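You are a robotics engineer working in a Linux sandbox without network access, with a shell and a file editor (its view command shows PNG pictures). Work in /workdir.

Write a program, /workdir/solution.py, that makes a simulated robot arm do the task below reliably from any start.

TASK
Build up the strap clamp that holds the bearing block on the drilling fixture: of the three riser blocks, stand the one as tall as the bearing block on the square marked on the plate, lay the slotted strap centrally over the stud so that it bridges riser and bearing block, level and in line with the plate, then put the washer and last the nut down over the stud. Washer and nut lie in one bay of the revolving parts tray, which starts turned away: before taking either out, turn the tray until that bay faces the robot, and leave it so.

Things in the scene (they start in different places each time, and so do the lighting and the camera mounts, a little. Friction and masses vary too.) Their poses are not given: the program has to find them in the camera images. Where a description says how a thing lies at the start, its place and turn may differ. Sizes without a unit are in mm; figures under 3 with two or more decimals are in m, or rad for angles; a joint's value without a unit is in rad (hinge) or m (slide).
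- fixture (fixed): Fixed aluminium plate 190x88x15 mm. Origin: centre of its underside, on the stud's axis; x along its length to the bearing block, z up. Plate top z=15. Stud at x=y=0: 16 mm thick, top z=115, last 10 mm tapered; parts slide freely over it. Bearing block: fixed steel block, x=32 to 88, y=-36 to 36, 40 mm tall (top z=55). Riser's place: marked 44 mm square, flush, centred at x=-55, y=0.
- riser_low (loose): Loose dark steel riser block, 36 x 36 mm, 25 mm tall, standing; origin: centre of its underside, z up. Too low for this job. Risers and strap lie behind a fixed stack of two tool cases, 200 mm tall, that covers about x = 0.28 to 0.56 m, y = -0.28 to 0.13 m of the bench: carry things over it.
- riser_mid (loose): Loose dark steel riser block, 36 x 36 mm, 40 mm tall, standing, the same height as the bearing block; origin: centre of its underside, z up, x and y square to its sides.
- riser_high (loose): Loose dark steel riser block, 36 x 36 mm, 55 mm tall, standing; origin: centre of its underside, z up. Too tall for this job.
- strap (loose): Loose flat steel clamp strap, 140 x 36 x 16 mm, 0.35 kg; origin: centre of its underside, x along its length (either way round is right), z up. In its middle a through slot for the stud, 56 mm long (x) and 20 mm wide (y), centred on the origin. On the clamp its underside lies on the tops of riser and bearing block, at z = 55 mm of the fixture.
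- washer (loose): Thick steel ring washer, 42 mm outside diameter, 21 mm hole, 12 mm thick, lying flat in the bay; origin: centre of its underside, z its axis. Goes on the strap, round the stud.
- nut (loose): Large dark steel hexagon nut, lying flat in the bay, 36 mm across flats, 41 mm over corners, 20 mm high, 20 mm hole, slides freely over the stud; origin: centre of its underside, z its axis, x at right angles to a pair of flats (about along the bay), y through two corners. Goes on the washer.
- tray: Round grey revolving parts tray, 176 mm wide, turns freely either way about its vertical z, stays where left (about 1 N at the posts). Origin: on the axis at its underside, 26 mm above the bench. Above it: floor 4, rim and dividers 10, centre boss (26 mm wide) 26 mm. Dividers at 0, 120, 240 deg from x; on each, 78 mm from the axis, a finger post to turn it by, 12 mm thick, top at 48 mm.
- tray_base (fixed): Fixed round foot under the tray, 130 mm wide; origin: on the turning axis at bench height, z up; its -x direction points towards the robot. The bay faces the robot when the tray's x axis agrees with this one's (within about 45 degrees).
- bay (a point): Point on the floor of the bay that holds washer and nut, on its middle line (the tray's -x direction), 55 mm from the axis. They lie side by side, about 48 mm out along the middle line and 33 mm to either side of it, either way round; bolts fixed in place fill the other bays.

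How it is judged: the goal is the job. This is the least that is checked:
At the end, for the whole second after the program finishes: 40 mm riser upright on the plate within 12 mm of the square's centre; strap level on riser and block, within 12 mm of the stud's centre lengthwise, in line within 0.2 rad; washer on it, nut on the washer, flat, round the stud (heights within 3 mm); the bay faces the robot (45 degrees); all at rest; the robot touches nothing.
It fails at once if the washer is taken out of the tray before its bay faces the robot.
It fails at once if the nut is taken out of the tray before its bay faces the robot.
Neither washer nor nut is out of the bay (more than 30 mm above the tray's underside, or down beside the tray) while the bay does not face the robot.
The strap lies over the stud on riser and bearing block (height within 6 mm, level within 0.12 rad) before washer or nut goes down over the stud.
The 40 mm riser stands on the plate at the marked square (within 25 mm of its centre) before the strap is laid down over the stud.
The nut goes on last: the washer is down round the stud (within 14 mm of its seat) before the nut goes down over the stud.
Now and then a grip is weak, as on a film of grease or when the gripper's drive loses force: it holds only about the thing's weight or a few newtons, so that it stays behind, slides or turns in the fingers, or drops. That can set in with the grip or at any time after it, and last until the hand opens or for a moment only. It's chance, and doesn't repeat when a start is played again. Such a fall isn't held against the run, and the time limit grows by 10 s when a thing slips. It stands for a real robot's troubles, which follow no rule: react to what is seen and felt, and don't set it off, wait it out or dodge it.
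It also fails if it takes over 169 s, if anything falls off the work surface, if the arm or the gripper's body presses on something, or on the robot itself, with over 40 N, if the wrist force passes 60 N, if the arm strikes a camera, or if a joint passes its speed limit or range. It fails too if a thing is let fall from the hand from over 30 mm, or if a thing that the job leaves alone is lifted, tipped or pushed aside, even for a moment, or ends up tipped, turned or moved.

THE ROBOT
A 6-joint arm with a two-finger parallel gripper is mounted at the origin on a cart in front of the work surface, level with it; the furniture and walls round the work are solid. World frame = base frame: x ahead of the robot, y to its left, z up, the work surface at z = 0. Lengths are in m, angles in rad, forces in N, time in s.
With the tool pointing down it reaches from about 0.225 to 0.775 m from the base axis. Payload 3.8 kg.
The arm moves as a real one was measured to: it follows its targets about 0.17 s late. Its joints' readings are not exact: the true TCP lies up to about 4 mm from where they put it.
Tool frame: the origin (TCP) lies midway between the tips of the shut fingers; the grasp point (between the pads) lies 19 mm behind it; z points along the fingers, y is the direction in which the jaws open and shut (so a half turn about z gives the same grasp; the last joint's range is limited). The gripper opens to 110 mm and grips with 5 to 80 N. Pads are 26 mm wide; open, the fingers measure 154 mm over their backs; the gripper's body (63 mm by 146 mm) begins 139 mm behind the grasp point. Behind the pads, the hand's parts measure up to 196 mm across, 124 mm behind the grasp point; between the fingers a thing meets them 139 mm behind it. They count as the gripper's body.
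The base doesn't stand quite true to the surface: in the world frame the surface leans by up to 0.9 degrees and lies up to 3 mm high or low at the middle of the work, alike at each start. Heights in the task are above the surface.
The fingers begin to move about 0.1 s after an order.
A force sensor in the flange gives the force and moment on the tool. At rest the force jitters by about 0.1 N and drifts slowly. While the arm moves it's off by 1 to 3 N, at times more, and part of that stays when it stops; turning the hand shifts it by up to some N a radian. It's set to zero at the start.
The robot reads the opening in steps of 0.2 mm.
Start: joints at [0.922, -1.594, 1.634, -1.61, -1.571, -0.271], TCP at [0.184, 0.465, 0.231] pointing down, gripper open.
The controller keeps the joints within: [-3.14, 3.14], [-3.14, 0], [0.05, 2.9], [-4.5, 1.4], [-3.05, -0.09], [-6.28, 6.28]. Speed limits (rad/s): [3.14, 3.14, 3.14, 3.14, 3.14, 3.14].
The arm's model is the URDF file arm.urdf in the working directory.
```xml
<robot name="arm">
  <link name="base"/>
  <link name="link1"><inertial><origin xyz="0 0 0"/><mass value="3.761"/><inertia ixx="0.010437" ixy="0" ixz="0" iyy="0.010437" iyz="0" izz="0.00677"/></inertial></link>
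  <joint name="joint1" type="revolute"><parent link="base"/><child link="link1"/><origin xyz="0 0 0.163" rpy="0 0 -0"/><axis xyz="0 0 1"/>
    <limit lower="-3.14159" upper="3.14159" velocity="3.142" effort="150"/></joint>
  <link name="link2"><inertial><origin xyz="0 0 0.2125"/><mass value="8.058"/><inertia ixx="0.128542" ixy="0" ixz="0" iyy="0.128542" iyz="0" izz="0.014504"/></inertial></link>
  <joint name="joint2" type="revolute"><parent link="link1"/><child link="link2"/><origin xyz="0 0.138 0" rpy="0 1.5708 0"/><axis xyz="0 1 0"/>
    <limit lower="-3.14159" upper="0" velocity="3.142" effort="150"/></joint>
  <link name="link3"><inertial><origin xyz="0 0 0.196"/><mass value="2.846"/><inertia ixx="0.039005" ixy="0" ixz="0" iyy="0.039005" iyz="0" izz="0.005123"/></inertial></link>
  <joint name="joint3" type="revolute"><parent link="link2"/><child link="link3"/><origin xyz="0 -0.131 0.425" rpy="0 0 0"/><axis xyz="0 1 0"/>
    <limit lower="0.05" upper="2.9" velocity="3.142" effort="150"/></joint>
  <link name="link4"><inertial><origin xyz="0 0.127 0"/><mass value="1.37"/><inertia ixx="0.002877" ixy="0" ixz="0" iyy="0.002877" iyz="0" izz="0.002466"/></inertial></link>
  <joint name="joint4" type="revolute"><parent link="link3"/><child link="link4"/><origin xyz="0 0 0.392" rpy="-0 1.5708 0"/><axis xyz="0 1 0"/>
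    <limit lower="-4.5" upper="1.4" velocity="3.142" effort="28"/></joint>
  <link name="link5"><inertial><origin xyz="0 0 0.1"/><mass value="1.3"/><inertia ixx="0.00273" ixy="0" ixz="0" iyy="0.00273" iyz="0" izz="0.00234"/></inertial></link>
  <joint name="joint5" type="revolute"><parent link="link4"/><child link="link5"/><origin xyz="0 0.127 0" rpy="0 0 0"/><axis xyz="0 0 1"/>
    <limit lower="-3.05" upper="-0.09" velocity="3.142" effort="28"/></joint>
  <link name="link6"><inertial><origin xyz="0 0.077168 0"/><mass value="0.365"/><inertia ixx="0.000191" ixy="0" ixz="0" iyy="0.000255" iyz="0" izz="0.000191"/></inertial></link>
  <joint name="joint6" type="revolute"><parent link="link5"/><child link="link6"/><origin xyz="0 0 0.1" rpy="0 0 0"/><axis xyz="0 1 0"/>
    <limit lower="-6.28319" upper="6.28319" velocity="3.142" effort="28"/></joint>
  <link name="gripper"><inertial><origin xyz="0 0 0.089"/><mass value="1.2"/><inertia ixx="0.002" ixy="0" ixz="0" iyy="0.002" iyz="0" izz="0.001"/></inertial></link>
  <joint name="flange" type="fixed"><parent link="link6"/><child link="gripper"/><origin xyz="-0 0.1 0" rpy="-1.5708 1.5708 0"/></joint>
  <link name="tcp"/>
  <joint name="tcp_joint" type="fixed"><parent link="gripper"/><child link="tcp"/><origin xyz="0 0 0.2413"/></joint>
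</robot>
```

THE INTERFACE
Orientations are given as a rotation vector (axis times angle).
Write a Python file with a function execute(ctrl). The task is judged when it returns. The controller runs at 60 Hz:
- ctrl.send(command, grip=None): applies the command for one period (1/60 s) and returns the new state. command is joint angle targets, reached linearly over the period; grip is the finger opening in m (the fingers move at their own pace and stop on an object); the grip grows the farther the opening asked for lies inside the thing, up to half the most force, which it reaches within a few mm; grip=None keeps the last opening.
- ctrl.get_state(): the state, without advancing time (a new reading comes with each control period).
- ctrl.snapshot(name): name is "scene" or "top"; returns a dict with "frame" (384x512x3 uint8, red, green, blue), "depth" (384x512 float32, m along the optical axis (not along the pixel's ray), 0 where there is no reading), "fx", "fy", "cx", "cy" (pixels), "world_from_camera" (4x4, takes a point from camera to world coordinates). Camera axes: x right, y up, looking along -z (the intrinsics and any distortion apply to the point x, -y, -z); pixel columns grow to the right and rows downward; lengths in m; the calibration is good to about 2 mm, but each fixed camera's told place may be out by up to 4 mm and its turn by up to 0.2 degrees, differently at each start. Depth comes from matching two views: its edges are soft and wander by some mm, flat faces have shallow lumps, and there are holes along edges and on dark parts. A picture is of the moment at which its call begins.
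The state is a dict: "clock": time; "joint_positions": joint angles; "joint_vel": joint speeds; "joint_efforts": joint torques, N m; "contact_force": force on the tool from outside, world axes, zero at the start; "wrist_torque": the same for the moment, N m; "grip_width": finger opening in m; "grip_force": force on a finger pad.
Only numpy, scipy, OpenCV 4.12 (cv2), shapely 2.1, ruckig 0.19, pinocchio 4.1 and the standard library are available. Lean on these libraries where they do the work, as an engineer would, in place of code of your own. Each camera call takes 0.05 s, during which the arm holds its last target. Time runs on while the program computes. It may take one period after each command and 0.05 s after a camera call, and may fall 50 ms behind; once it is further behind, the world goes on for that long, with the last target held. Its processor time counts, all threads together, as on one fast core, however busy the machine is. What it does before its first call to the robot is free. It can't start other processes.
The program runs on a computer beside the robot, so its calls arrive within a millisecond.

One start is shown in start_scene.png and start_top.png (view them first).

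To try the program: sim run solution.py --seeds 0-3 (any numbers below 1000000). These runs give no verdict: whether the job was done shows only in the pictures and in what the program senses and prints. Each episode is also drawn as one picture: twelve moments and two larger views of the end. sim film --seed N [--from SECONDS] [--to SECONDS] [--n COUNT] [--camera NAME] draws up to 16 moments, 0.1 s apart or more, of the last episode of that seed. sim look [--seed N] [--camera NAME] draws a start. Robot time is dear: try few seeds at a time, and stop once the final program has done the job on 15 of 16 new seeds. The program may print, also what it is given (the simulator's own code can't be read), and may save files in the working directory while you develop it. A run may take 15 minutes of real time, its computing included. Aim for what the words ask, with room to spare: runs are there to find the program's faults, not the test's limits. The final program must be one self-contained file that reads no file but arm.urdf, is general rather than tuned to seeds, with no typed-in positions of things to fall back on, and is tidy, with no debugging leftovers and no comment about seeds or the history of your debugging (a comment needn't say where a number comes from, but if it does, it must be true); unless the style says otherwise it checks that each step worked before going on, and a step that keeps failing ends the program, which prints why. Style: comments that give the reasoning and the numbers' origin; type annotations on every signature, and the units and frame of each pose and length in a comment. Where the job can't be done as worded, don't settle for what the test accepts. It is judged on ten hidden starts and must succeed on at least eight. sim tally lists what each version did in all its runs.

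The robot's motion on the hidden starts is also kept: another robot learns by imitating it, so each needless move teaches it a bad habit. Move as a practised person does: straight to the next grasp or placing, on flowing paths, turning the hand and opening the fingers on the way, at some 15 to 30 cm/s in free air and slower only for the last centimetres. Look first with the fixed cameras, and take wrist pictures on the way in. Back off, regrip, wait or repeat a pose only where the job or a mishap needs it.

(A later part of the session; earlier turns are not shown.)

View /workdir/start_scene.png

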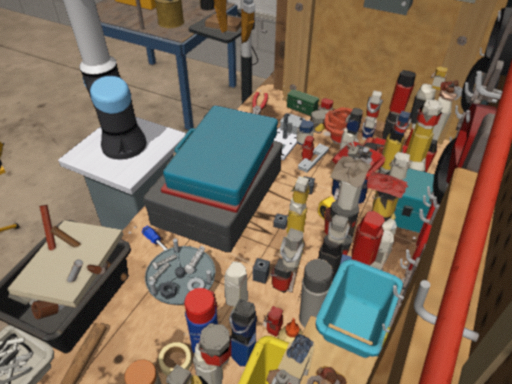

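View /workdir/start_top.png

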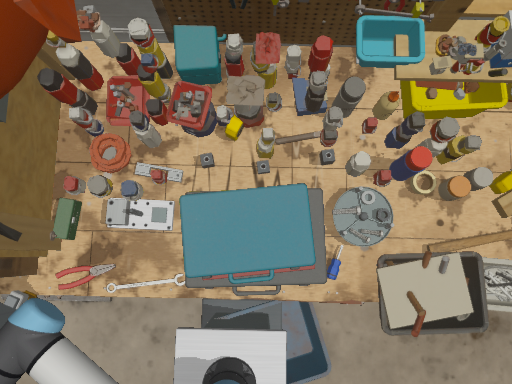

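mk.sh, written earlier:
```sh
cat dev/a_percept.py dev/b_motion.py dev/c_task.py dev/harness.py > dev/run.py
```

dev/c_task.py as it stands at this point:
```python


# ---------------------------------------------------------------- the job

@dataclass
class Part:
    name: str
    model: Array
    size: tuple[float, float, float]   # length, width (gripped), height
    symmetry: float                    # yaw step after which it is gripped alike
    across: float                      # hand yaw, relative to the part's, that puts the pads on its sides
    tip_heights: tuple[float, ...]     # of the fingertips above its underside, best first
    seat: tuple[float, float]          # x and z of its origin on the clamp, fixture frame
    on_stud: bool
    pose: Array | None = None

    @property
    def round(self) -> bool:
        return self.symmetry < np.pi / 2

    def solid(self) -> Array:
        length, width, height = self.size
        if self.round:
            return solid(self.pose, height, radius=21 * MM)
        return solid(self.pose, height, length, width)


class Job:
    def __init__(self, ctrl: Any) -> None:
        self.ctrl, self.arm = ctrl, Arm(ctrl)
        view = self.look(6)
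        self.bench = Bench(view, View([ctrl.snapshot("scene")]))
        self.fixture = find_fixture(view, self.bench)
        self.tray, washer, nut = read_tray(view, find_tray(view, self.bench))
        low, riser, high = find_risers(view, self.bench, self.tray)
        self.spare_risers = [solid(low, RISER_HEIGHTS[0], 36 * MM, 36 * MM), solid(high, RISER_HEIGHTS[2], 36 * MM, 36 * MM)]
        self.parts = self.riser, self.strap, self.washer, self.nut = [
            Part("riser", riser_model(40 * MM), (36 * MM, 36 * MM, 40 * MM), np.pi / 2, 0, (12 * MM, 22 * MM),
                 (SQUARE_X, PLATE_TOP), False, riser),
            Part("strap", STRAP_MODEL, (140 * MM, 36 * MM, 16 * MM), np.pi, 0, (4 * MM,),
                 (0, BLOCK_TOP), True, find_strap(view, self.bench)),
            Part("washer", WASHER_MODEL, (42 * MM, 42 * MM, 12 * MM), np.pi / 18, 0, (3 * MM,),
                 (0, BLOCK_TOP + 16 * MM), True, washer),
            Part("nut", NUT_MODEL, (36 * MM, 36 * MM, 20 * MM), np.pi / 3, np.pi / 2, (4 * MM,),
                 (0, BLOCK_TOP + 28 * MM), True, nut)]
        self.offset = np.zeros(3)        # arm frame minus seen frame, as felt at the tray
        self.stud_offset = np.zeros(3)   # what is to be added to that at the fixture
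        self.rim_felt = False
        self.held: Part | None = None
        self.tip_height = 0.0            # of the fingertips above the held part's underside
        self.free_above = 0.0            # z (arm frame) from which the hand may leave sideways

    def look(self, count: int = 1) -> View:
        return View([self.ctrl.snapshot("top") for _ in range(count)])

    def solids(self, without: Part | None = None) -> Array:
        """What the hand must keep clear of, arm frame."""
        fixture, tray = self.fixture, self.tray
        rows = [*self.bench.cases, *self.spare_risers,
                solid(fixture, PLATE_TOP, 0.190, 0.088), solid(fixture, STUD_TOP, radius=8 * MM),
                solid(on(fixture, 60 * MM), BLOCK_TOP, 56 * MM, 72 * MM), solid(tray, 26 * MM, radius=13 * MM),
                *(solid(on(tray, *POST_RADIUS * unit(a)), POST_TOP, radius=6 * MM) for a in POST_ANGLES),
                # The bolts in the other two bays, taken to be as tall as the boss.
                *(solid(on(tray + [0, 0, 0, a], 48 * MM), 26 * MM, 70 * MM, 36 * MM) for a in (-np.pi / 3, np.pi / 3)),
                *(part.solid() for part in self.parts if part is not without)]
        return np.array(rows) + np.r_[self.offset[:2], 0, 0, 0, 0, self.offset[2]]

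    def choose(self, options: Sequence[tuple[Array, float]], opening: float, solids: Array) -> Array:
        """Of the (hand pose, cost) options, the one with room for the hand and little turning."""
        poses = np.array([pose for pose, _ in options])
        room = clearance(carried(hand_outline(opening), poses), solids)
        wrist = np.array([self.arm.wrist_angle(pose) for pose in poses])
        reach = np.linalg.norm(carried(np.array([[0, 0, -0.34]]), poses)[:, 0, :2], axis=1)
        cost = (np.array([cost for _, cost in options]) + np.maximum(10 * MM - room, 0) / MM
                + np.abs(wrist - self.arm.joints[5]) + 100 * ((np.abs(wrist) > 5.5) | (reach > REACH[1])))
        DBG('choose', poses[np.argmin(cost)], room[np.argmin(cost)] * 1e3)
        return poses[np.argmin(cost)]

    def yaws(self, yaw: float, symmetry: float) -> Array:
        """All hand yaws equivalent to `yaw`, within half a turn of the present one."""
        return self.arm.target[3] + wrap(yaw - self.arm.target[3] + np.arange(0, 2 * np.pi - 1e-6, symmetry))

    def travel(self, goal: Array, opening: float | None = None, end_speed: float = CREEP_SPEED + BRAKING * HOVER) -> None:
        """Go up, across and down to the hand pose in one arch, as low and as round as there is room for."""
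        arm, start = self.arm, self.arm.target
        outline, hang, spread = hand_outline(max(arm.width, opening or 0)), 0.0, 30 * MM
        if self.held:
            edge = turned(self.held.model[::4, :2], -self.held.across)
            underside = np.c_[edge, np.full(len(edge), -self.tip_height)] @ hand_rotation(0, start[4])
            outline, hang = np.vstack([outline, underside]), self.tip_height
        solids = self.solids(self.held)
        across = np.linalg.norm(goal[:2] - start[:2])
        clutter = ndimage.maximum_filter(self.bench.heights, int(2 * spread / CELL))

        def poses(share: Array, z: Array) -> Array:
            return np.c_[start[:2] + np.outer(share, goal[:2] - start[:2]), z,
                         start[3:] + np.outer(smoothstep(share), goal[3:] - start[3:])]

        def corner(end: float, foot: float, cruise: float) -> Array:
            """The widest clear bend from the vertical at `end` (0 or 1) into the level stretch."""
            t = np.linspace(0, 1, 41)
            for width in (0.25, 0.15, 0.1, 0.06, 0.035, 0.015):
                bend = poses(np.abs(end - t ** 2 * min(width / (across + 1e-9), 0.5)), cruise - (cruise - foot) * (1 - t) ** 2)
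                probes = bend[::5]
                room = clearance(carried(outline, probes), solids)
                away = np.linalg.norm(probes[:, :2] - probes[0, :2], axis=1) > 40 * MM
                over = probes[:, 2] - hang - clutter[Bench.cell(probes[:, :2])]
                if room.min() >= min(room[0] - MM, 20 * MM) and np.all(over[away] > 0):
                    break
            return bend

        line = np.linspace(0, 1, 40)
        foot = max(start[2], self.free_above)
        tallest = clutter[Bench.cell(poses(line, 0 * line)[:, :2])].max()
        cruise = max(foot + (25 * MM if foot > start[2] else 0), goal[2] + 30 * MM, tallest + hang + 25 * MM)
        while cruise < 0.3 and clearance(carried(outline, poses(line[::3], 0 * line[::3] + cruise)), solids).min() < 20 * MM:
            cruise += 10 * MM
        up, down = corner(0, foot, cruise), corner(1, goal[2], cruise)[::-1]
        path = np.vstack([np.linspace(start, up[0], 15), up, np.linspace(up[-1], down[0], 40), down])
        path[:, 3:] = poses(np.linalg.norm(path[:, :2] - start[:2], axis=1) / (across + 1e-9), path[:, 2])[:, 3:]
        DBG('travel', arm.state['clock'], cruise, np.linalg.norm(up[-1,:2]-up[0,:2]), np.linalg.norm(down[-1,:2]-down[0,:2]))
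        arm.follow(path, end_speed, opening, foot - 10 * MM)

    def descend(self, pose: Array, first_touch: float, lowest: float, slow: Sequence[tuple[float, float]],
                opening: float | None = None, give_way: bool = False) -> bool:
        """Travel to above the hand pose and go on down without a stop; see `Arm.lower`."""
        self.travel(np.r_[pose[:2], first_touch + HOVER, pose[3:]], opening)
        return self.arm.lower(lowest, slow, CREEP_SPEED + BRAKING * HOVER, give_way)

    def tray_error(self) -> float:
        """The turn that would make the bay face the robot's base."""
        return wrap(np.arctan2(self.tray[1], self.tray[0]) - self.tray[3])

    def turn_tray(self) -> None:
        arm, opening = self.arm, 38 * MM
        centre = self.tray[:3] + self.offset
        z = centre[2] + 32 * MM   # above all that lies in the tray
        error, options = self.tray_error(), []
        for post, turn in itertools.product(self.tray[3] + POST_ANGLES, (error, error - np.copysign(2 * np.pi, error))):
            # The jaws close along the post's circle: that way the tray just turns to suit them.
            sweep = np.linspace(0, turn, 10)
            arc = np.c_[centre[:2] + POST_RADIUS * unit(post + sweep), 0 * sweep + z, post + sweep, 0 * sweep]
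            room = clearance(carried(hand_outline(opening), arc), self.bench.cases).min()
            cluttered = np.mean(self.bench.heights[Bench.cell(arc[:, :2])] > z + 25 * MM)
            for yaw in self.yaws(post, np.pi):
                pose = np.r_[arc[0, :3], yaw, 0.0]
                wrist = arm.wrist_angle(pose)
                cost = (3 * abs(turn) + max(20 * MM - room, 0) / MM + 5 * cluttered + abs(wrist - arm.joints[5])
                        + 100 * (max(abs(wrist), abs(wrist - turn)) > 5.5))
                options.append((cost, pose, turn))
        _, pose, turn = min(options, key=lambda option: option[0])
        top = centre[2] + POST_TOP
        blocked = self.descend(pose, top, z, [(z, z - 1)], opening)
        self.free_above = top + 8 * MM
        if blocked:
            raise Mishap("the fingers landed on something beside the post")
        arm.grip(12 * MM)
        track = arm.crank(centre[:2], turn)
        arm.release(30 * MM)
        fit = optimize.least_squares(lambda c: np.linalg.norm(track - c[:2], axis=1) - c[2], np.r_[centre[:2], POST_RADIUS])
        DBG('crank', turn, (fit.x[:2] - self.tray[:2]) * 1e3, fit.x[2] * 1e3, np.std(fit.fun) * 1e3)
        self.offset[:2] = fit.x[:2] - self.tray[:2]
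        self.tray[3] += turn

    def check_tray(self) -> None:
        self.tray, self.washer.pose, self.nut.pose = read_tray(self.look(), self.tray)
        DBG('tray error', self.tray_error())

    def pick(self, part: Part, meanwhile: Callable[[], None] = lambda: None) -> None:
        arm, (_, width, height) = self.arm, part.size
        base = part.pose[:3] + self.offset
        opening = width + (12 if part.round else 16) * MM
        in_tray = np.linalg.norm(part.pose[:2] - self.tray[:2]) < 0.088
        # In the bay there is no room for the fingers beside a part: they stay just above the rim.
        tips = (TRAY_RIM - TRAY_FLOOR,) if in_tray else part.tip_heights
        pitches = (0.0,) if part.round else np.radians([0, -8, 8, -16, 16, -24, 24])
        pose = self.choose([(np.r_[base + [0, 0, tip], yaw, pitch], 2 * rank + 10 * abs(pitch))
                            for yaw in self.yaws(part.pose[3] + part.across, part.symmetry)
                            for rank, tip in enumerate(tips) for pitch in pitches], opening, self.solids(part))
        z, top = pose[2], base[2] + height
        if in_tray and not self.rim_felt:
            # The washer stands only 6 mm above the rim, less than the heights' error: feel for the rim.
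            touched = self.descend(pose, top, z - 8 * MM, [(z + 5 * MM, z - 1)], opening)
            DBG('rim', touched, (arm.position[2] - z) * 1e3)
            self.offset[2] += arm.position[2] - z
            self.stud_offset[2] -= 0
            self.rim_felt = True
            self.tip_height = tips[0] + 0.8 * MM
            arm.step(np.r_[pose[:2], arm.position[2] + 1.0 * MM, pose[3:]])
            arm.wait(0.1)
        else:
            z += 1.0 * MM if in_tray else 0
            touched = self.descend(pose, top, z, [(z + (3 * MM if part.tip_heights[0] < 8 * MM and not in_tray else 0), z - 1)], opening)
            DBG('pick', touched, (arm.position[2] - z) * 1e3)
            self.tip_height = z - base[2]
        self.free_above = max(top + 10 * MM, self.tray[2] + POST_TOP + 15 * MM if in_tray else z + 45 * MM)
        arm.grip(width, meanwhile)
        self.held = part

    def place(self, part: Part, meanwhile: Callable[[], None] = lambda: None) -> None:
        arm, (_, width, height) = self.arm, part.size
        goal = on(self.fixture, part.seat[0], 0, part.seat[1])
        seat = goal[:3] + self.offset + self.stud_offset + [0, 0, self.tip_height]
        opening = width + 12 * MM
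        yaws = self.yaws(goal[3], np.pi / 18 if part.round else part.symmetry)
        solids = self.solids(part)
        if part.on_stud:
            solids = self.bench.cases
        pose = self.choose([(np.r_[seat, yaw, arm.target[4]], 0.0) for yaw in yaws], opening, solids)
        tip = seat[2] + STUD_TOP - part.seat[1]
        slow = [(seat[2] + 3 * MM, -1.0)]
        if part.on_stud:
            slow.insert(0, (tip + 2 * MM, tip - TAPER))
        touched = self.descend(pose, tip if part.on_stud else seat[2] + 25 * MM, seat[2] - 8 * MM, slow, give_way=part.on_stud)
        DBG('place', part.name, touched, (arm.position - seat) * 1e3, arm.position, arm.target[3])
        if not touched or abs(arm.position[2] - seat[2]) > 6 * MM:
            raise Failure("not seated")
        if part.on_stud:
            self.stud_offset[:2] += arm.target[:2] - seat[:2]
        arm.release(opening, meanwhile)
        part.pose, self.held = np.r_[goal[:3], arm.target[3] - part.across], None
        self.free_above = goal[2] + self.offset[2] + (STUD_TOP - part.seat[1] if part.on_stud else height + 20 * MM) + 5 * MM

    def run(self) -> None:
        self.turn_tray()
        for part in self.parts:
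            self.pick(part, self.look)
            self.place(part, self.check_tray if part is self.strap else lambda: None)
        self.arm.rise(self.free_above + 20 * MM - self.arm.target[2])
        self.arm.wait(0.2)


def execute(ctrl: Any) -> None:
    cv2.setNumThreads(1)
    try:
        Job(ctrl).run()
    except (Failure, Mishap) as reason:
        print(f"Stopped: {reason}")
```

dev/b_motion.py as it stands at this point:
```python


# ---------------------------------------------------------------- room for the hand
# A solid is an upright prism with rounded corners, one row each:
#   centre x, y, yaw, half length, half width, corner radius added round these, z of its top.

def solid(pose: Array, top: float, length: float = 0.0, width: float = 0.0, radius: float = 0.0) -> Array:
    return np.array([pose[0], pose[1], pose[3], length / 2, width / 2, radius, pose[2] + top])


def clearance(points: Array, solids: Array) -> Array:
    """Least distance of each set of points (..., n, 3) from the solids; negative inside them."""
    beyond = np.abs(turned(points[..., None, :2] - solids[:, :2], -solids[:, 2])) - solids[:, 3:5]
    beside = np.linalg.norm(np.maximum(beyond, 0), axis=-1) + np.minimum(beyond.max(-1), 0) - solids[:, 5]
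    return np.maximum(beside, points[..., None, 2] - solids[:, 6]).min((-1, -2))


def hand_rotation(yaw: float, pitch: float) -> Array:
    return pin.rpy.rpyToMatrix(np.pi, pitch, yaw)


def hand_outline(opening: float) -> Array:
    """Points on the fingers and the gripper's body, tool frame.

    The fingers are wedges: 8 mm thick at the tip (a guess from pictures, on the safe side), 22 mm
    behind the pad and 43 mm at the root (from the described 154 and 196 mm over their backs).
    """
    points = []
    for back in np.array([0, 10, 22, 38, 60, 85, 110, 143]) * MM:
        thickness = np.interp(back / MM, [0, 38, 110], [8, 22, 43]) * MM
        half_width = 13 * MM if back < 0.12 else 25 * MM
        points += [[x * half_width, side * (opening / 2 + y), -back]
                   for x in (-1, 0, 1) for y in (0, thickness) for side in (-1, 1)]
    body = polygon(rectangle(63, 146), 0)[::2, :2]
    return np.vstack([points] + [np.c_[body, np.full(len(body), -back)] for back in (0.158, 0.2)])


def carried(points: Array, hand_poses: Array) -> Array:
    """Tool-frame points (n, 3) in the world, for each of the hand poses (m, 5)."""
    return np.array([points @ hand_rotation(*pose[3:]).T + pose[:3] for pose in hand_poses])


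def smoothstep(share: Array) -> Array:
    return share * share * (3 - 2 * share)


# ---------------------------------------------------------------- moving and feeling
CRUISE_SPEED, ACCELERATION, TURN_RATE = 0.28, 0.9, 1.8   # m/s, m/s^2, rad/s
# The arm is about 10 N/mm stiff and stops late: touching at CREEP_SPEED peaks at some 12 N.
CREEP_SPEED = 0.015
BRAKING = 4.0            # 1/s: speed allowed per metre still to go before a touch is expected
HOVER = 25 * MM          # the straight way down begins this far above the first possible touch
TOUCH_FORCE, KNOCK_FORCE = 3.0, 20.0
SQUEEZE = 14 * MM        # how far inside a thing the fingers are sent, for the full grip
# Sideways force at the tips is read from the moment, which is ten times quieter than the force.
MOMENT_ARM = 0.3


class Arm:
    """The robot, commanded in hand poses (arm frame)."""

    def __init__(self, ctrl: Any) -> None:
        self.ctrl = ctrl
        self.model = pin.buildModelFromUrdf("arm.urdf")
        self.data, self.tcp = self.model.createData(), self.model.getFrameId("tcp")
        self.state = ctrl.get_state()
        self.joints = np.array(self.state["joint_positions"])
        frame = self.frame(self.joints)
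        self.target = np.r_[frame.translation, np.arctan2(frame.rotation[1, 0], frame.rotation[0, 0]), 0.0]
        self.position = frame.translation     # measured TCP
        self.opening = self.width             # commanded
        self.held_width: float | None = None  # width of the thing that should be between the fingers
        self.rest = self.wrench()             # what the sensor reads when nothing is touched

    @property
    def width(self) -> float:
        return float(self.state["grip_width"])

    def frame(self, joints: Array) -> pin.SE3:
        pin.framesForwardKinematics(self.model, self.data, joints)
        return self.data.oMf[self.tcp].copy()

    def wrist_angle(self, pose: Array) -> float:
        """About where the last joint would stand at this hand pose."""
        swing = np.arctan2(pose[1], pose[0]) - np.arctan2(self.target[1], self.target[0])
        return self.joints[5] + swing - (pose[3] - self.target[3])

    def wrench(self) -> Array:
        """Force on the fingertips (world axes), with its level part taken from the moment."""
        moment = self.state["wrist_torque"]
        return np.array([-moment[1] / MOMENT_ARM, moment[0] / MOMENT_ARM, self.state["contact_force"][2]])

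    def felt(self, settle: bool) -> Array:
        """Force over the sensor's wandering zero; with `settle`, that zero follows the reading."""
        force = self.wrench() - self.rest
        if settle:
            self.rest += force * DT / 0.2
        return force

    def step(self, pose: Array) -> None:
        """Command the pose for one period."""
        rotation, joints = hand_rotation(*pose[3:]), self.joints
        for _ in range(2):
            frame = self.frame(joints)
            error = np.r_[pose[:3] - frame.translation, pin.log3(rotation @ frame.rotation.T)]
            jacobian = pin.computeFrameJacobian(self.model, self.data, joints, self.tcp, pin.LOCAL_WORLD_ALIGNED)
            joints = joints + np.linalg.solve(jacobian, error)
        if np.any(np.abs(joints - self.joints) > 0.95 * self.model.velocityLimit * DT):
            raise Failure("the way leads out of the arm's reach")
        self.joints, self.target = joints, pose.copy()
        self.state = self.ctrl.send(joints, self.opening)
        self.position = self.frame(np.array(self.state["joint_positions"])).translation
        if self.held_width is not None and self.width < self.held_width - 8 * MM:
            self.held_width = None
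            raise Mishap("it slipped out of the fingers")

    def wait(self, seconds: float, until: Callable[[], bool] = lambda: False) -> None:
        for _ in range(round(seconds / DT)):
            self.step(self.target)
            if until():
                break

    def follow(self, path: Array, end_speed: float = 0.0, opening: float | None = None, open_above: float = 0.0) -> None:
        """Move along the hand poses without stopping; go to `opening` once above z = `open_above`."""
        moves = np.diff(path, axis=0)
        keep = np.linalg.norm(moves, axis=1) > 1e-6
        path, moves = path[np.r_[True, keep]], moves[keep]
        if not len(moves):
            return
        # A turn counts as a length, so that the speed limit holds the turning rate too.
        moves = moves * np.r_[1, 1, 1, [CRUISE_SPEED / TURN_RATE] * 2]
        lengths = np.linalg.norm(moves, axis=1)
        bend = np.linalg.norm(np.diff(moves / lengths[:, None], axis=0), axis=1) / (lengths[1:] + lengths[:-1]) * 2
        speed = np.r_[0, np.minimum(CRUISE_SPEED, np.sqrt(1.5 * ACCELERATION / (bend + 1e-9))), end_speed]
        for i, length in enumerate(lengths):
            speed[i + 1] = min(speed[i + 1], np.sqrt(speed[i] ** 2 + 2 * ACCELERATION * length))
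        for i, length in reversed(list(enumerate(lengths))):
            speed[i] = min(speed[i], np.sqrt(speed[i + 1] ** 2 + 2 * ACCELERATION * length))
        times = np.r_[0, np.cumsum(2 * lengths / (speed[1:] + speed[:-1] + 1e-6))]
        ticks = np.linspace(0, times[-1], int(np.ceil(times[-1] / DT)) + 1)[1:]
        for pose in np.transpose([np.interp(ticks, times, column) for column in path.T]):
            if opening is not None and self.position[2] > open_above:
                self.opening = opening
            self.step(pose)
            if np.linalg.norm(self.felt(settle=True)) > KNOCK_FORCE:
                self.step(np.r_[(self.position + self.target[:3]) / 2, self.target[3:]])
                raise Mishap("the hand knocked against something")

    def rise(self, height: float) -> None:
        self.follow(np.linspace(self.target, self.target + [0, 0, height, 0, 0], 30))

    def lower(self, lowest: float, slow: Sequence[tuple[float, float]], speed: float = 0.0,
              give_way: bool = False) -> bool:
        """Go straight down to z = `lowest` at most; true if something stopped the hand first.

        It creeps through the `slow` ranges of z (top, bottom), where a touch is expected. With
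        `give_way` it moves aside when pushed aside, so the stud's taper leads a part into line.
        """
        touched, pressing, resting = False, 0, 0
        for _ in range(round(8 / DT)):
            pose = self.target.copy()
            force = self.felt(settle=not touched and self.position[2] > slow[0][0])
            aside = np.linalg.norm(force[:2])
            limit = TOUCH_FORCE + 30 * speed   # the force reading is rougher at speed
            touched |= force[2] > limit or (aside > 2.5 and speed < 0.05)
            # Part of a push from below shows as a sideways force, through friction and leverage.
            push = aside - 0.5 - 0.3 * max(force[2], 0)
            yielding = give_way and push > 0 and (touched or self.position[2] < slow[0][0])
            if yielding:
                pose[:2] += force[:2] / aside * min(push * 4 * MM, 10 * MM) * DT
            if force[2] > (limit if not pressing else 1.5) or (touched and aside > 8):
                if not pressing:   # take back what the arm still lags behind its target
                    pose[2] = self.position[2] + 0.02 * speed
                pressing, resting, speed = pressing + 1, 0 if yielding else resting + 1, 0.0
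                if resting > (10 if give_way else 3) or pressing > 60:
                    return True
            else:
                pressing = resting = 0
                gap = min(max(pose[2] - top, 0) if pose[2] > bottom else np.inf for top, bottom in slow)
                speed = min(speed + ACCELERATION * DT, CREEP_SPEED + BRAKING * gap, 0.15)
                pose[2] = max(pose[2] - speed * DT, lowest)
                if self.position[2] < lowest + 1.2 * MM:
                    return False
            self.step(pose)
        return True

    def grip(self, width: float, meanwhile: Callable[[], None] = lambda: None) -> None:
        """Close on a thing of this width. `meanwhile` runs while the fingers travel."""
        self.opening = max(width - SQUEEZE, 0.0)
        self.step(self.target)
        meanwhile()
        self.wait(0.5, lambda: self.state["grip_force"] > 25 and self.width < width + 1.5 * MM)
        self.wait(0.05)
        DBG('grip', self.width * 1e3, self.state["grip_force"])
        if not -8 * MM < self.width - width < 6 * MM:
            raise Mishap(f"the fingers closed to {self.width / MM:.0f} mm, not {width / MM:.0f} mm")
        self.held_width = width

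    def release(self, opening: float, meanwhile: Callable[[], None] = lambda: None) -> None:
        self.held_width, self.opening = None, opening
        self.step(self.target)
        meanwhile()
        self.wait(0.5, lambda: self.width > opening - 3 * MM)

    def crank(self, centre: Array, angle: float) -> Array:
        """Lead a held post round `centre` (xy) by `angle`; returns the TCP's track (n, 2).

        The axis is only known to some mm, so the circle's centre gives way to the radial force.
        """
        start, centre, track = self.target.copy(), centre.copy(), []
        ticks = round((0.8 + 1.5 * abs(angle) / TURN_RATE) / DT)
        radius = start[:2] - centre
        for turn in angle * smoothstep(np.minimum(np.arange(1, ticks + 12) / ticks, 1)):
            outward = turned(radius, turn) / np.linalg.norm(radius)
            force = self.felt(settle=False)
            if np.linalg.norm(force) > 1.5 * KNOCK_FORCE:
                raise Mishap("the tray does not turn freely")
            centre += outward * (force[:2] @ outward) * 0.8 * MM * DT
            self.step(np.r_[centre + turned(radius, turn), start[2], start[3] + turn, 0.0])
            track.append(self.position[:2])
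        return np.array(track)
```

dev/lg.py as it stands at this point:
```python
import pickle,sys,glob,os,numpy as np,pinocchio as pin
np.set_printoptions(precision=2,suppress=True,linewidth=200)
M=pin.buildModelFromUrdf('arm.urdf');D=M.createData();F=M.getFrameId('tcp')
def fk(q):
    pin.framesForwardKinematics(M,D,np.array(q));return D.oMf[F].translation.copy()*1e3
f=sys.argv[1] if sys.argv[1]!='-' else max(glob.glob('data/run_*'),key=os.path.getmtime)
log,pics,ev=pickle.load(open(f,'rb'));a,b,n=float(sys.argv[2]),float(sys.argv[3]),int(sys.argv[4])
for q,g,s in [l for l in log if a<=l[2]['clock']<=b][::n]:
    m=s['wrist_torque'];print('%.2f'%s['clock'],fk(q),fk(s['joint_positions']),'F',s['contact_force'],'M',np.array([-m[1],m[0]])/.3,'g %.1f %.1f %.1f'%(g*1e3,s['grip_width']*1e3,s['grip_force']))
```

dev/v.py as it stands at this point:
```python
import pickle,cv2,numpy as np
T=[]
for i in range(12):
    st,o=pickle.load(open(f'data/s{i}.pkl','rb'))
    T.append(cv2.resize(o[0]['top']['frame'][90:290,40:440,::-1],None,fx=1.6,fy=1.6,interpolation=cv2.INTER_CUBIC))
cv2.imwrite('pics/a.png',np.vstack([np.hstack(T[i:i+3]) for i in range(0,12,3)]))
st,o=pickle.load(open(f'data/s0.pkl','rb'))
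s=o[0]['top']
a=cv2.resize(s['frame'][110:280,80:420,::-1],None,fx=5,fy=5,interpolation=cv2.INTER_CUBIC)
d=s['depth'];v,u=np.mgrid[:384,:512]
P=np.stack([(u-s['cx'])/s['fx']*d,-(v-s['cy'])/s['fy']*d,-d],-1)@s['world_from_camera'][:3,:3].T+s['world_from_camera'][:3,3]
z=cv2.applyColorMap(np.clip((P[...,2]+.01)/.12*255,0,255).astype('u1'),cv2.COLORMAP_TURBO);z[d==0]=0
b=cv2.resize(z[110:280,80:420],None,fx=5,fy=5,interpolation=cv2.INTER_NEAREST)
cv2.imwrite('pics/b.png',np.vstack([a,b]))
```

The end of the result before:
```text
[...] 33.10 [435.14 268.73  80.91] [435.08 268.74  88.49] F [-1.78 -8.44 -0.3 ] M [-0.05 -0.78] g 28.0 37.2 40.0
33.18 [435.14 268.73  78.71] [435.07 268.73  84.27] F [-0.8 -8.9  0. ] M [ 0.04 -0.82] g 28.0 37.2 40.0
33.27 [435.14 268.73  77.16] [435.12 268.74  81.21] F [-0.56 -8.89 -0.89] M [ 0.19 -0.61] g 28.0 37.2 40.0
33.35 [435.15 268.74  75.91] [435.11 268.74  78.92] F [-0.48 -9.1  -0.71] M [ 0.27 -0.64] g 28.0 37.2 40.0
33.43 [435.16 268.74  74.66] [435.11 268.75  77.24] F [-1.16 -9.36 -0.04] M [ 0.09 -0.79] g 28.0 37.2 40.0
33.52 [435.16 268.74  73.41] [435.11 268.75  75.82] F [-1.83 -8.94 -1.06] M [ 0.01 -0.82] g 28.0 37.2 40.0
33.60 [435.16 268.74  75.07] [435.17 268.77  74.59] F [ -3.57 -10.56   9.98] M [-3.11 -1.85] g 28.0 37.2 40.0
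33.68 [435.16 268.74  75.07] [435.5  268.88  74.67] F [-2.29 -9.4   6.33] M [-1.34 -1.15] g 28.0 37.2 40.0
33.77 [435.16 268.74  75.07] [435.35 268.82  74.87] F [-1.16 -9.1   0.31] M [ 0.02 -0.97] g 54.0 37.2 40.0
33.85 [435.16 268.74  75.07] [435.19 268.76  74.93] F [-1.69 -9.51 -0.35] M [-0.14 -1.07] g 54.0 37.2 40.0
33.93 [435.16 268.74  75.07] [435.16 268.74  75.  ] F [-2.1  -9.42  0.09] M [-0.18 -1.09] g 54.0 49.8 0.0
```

```bash
cd /workdir; python - <<'E'
s=open('dev/c_task.py').read()
s=s.replace("opening = width + (12 if part.round else 16) * MM","opening = width + 12 * MM")
s=s.replace("rows = [*self.bench.cases, *self.spare_risers,","rows = [*self.bench.cases, *self.spare_risers, SIDE_WALL,")
s=s.replace("solids = self.bench.cases\n","solids = np.array([*self.bench.cases, SIDE_WALL])\n")
s=s.replace("np.maximum(10 * MM - room, 0)","np.maximum(8 * MM - room, 0)")
open('dev/c_task.py','w').write(s)
s=open('dev/b_motion.py').read()
s=s.replace('''def clearance(''','''# The panel at the bench's left end is seen from y = 0.5. Things hang on it above both cameras'
# view, so the hand keeps to y < 0.46.
SIDE_WALL = np.array([0.8, 0.66, 0.0, 0.5, 0.2, 0.0, 2.0])


def clearance(''')
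s=s.replace('''    return np.vstack([points] + [np.c_[body, np.full(len(body), -back)] for back in (0.158, 0.2)])''','''    wrist = circle(0, 0, 45, 0)[::8, :2]
    return np.vstack([points] + [np.c_[ring, np.full(len(ring), -back)]
                                 for ring, back in ((body, 0.158), (body, 0.21), (wrist, 0.4))])''')
s=s.replace('''        start, centre, track = self.target.copy(), centre.copy(), []''','''        start, centre, track = self.target.copy(), centre.copy(), []
        z = start[2]''').replace('''* 0.8 * MM * DT
''','''* 0.8 * MM * DT
            z += force[2] * 0.3 * MM * DT
''').replace("turned(radius, turn), start[2], start[3]","turned(radius, turn), z, start[3]")
open('dev/b_motion.py','w').write(s)
E
sh dev/mk.sh; sim run dev/run.py --seeds 1-6 | grep -v -e drawn -e printed
cat > dev/pv.py <<'E'
import pickle,sys,glob,os,numpy as np,cv2
fs=sorted(glob.glob('data/run_*'),key=os.path.getmtime)[-int(sys.argv[1]):]
R=[]
for f in fs:
    log,pics,ev=pickle.load(open(f,'rb'));P=[p for p in pics[7:] if p[1]=='top']
    P=[p for i,p in enumerate(P) if i==0 or p[0]>P[i-1][0]+.5]
    T=[cv2.resize(p[2]['frame'][165:255,85:195,::-1],None,fx=2.9,fy=2.9,interpolation=cv2.INTER_CUBIC) for p in P][:6]
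    R.append(np.hstack(T+[0*T[0]]*(6-len(T))))
cv2.imwrite('pics/a.png',np.vstack(R))
E
python dev/pv.py 7
```

View /workdir/pics/a.png

```text
seed 1: ran (46.37 s, 0.47 s of it while the program computed)
  peaks (forces smoothed over 0.04 s; joint_speed as a share of its limit): {'wrist_N': 19.84, 'joint_speed': 0.38}
    6.2 grip 8.25 40.0
    9.1 crank 2.042 [ 3.23  -6.551] 71.47 0.09
    9.1 choose [ 0.694  0.094  0.012 -1.634  0.   ] 18.218
    12.6 pick False 1.07
    12.8 grip 34.0 39.996
    12.8 choose [ 0.511  0.206  0.026 -1.435  0.   ] 12.0
    15.7 place riser True [ 0.268  0.049 -0.247] [0.511 0.206 0.025] -1.435
    15.9 choose [ 0.622  0.121  0.003 -1.706 -0.14 ] 7.727
    18.6 pick False 1.142
    18.9 grip 33.5 39.973
    18.9 choose [ 0.504  0.261  0.058 -1.435 -0.14 ] 98.894
    23.2 place strap True [ 0.144  0.025 -0.016] [0.504 0.261 0.058] -1.435
    23.2 tray error -0.157
    23.4 choose [ 0.46  -0.371  0.038 -1.706  0.   ] 6.0
    28.0 rim True -4.701
    28.3 grip 41.25 39.69
    28.3 choose [ 0.504  0.261  0.072 -0.562  0.   ] 42.56
    33.8 place washer True [0.226 0.085 1.465] [0.504 0.261 0.073] -0.562
    34.0 choose [ 0.423 -0.42   0.033 -2.248  0.   ] 6.0
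    38.2 pick True 2.033
    38.5 grip 33.75 39.564
    38.5 choose [ 0.504  0.261  0.084 -0.911  0.   ] 55.169
    44.0 place nut True [-0.45   3.094  1.801] [0.503 0.264 0.086] -0.911
    data/run_18625835.pkl
seed 2: ran (49.33 s, 0.47 s of it while the program computed)
  peaks (forces smoothed over 0.04 s; joint_speed as a share of its limit): {'wrist_N': 12.1, 'joint_speed': 0.56}
    6.3 grip 8.25 40.072
    9.3 crank -2.18 [-3.497 -1.288] 80.206 0.023
    9.3 choose [ 0.675  0.089  0.012 -4.963  0.   ] 20.056
    13.2 pick False 1.078
    13.4 grip 34.0 39.991
    13.4 choose [ 0.414  0.266  0.025 -4.833  0.   ] 12.0
    16.5 place riser True [0.252 0.089 0.235] [0.414 0.266 0.025] -4.833
    16.7 choose [ 0.605  0.136  0.004 -4.916  0.279] 14.533
    19.7 pick False 1.147
    19.9 grip 33.5 39.984
    19.9 choose [ 0.42   0.32   0.057 -7.974  0.279] 84.387
    25.5 place strap True [0.65  0.028 0.213] [0.421 0.32  0.057] -7.974
    25.6 tray error -0.085
    25.7 choose [ 0.486 -0.356  0.037 -9.387  0.   ] 6.0
    30.3 rim True -0.079
    30.6 grip 37.25 40.029
    30.6 choose [ 0.421  0.32   0.076 -8.149  0.   ] 89.727
    36.4 place washer True [ 0.263  0.138 -0.98 ] [0.421 0.32  0.075] -8.149
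    36.7 choose [ 0.448 -0.413  0.037 -7.365  0.   ] 5.065
    40.9 pick False 1.086
    41.1 grip 33.75 40.0
    41.1 choose [ 0.421  0.32   0.088 -6.054  0.   ] 63.296
    47.0 place nut True [ 0.243  0.106 -1.39 ] [0.421 0.32  0.087] -6.054
    data/run_18627678.pkl
seed 3: ran (34.63 s, 0.42 s of it while the program computed)
  peaks (forces smoothed over 0.04 s; joint_speed as a share of its limit): {'wrist_N': 20.05, 'joint_speed': 0.37}
    6.1 grip 8.0 40.0
    9.1 crank -2.06 [-0.574  1.281] 79.251 0.027
    9.1 choose [ 0.636 -0.164  0.014 -6.521  0.   ] 31.554
    12.2 pick False 1.078
    12.4 grip 34.0 39.911
    12.4 choose [ 0.459  0.235  0.024 -4.687  0.   ] 12.0
    16.4 place riser True [0.304 0.143 1.076] [0.459 0.235 0.025] -4.687
    16.6 choose [ 0.623  0.104  0.003 -4.992  0.14 ] 11.491
    19.5 pick False 1.149
    19.8 grip 33.5 39.982
    19.8 choose [ 0.457  0.29   0.056 -4.687  0.14 ] 69.519
    24.7 place strap True [ 1.921 -0.074  0.686] [0.459 0.29  0.057] -4.687
    24.7 tray error -0.036
    24.9 choose [ 0.478 -0.32   0.039 -4.819  0.   ] 6.0
    29.6 rim True -7.113
    29.9 grip 41.25 40.021
    29.9 choose [ 0.459  0.29   0.068 -3.64   0.   ] 77.918
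    Stopped: it slipped out of the fingers
    data/run_18620466.pkl
seed 4: ran (46.44 s, 0.34 s of it while the program computed)
  peaks (forces smoothed over 0.04 s; joint_speed as a share of its limit): {'wrist_N': 16.51, 'joint_speed': 0.38}
    5.8 grip 8.0 39.998
    9.3 crank -2.723 [ 5.203 -4.048] 72.647 0.126
    9.3 choose [ 0.62  -0.056  0.012 -6.603  0.   ] 15.44
    12.6 pick False 1.089
    12.8 grip 34.0 39.987
    12.8 choose [ 0.422  0.247  0.025 -4.839  0.   ] 12.0
    16.8 place riser True [ 0.156  0.128 -0.148] [0.422 0.248 0.025] -4.839
    17.0 choose [ 0.568  0.215  0.003 -4.401  0.   ] 26.403
    19.1 pick False 1.139
    19.3 grip 33.5 39.985
    19.3 choose [ 0.429  0.302  0.057 -4.839  0.   ] 113.306
    23.5 place strap True [0.211 0.083 0.027] [0.429 0.302 0.057] -4.839
    23.5 tray error 0.104
    23.7 choose [ 0.487 -0.318  0.038 -5.033  0.   ] 6.0
    28.3 rim True -5.456
    28.7 grip 41.5 39.494
    28.7 choose [ 0.429  0.302  0.071 -3.791  0.   ] 82.355
    34.2 place washer True [0.217 2.257 2.065] [0.429 0.304 0.073] -3.791
    34.4 choose [ 0.441 -0.366  0.033 -4.442  0.   ] 6.0
    38.3 pick True 2.306
    38.5 grip 33.5 39.914
    38.5 choose [ 0.429  0.304  0.083 -3.093  0.   ] 81.767
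    44.2 place nut True [-0.793  0.622  3.082] [0.428 0.305 0.086] -3.093
    data/run_18628804.pkl
seed 5: stopped at 22.77 s: the force at the wrist passed 60 N (22.77 s, 0.43 s of it while the program computed)
  peaks (forces smoothed over 0.04 s; joint_speed as a share of its limit): {'wrist_N': 60.44, 'joint_speed': 0.37}
    5.7 grip 8.0 40.002
    8.9 crank 2.344 [ 1.336 -2.694] 79.013 0.036
    8.9 choose [ 0.611 -0.136  0.013 -0.311  0.14 ] 14.719
    12.0 pick False 1.088
    12.2 grip 34.0 39.977
    12.2 choose [0.544 0.269 0.025 1.507 0.14 ] 10.191
    16.0 place riser True [0.086 0.068 0.315] [0.544 0.269 0.025] 1.507
    16.2 choose [0.683 0.175 0.003 1.808 0.   ] 32.215
    18.3 pick False 1.137
    18.6 grip 33.5 39.934
    18.6 choose [0.548 0.324 0.057 1.507 0.   ] 91.286
    22.5 place strap True [0.064 0.041 0.022] [0.548 0.324 0.057] 1.507
    22.6 tray error 0.057
    22.7 choose [ 0.475 -0.312  0.038  1.25   0.   ] 6.0
seed 6: ran (20.16 s, 0.26 s of it while the program computed)
  peaks (forces smoothed over 0.04 s; joint_speed as a share of its limit): {'wrist_N': 10.1, 'joint_speed': 0.36}
    5.9 grip 8.0 40.001
    9.0 crank -2.236 [-1.46  -0.451] 79.102 0.029
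    9.0 choose [ 0.628  0.009  0.013 -4.397  0.   ] 14.19
    12.6 pick False 1.087
    12.8 grip 34.0 39.991
    12.8 choose [ 0.525  0.252  0.025 -4.747  0.   ] 12.0
    15.9 place riser True [0.374 0.09  1.409] [0.525 0.252 0.026] -4.747
    16.1 choose [ 0.669  0.166  0.004 -4.881  0.   ] 57.041
    18.2 pick False 1.14
    18.5 grip 33.5 39.975
    18.5 choose [ 0.527  0.307  0.057 -4.747  0.   ] 107.878
    Stopped: it slipped out of the fingers
    data/run_18654501.pkl
6 run
```

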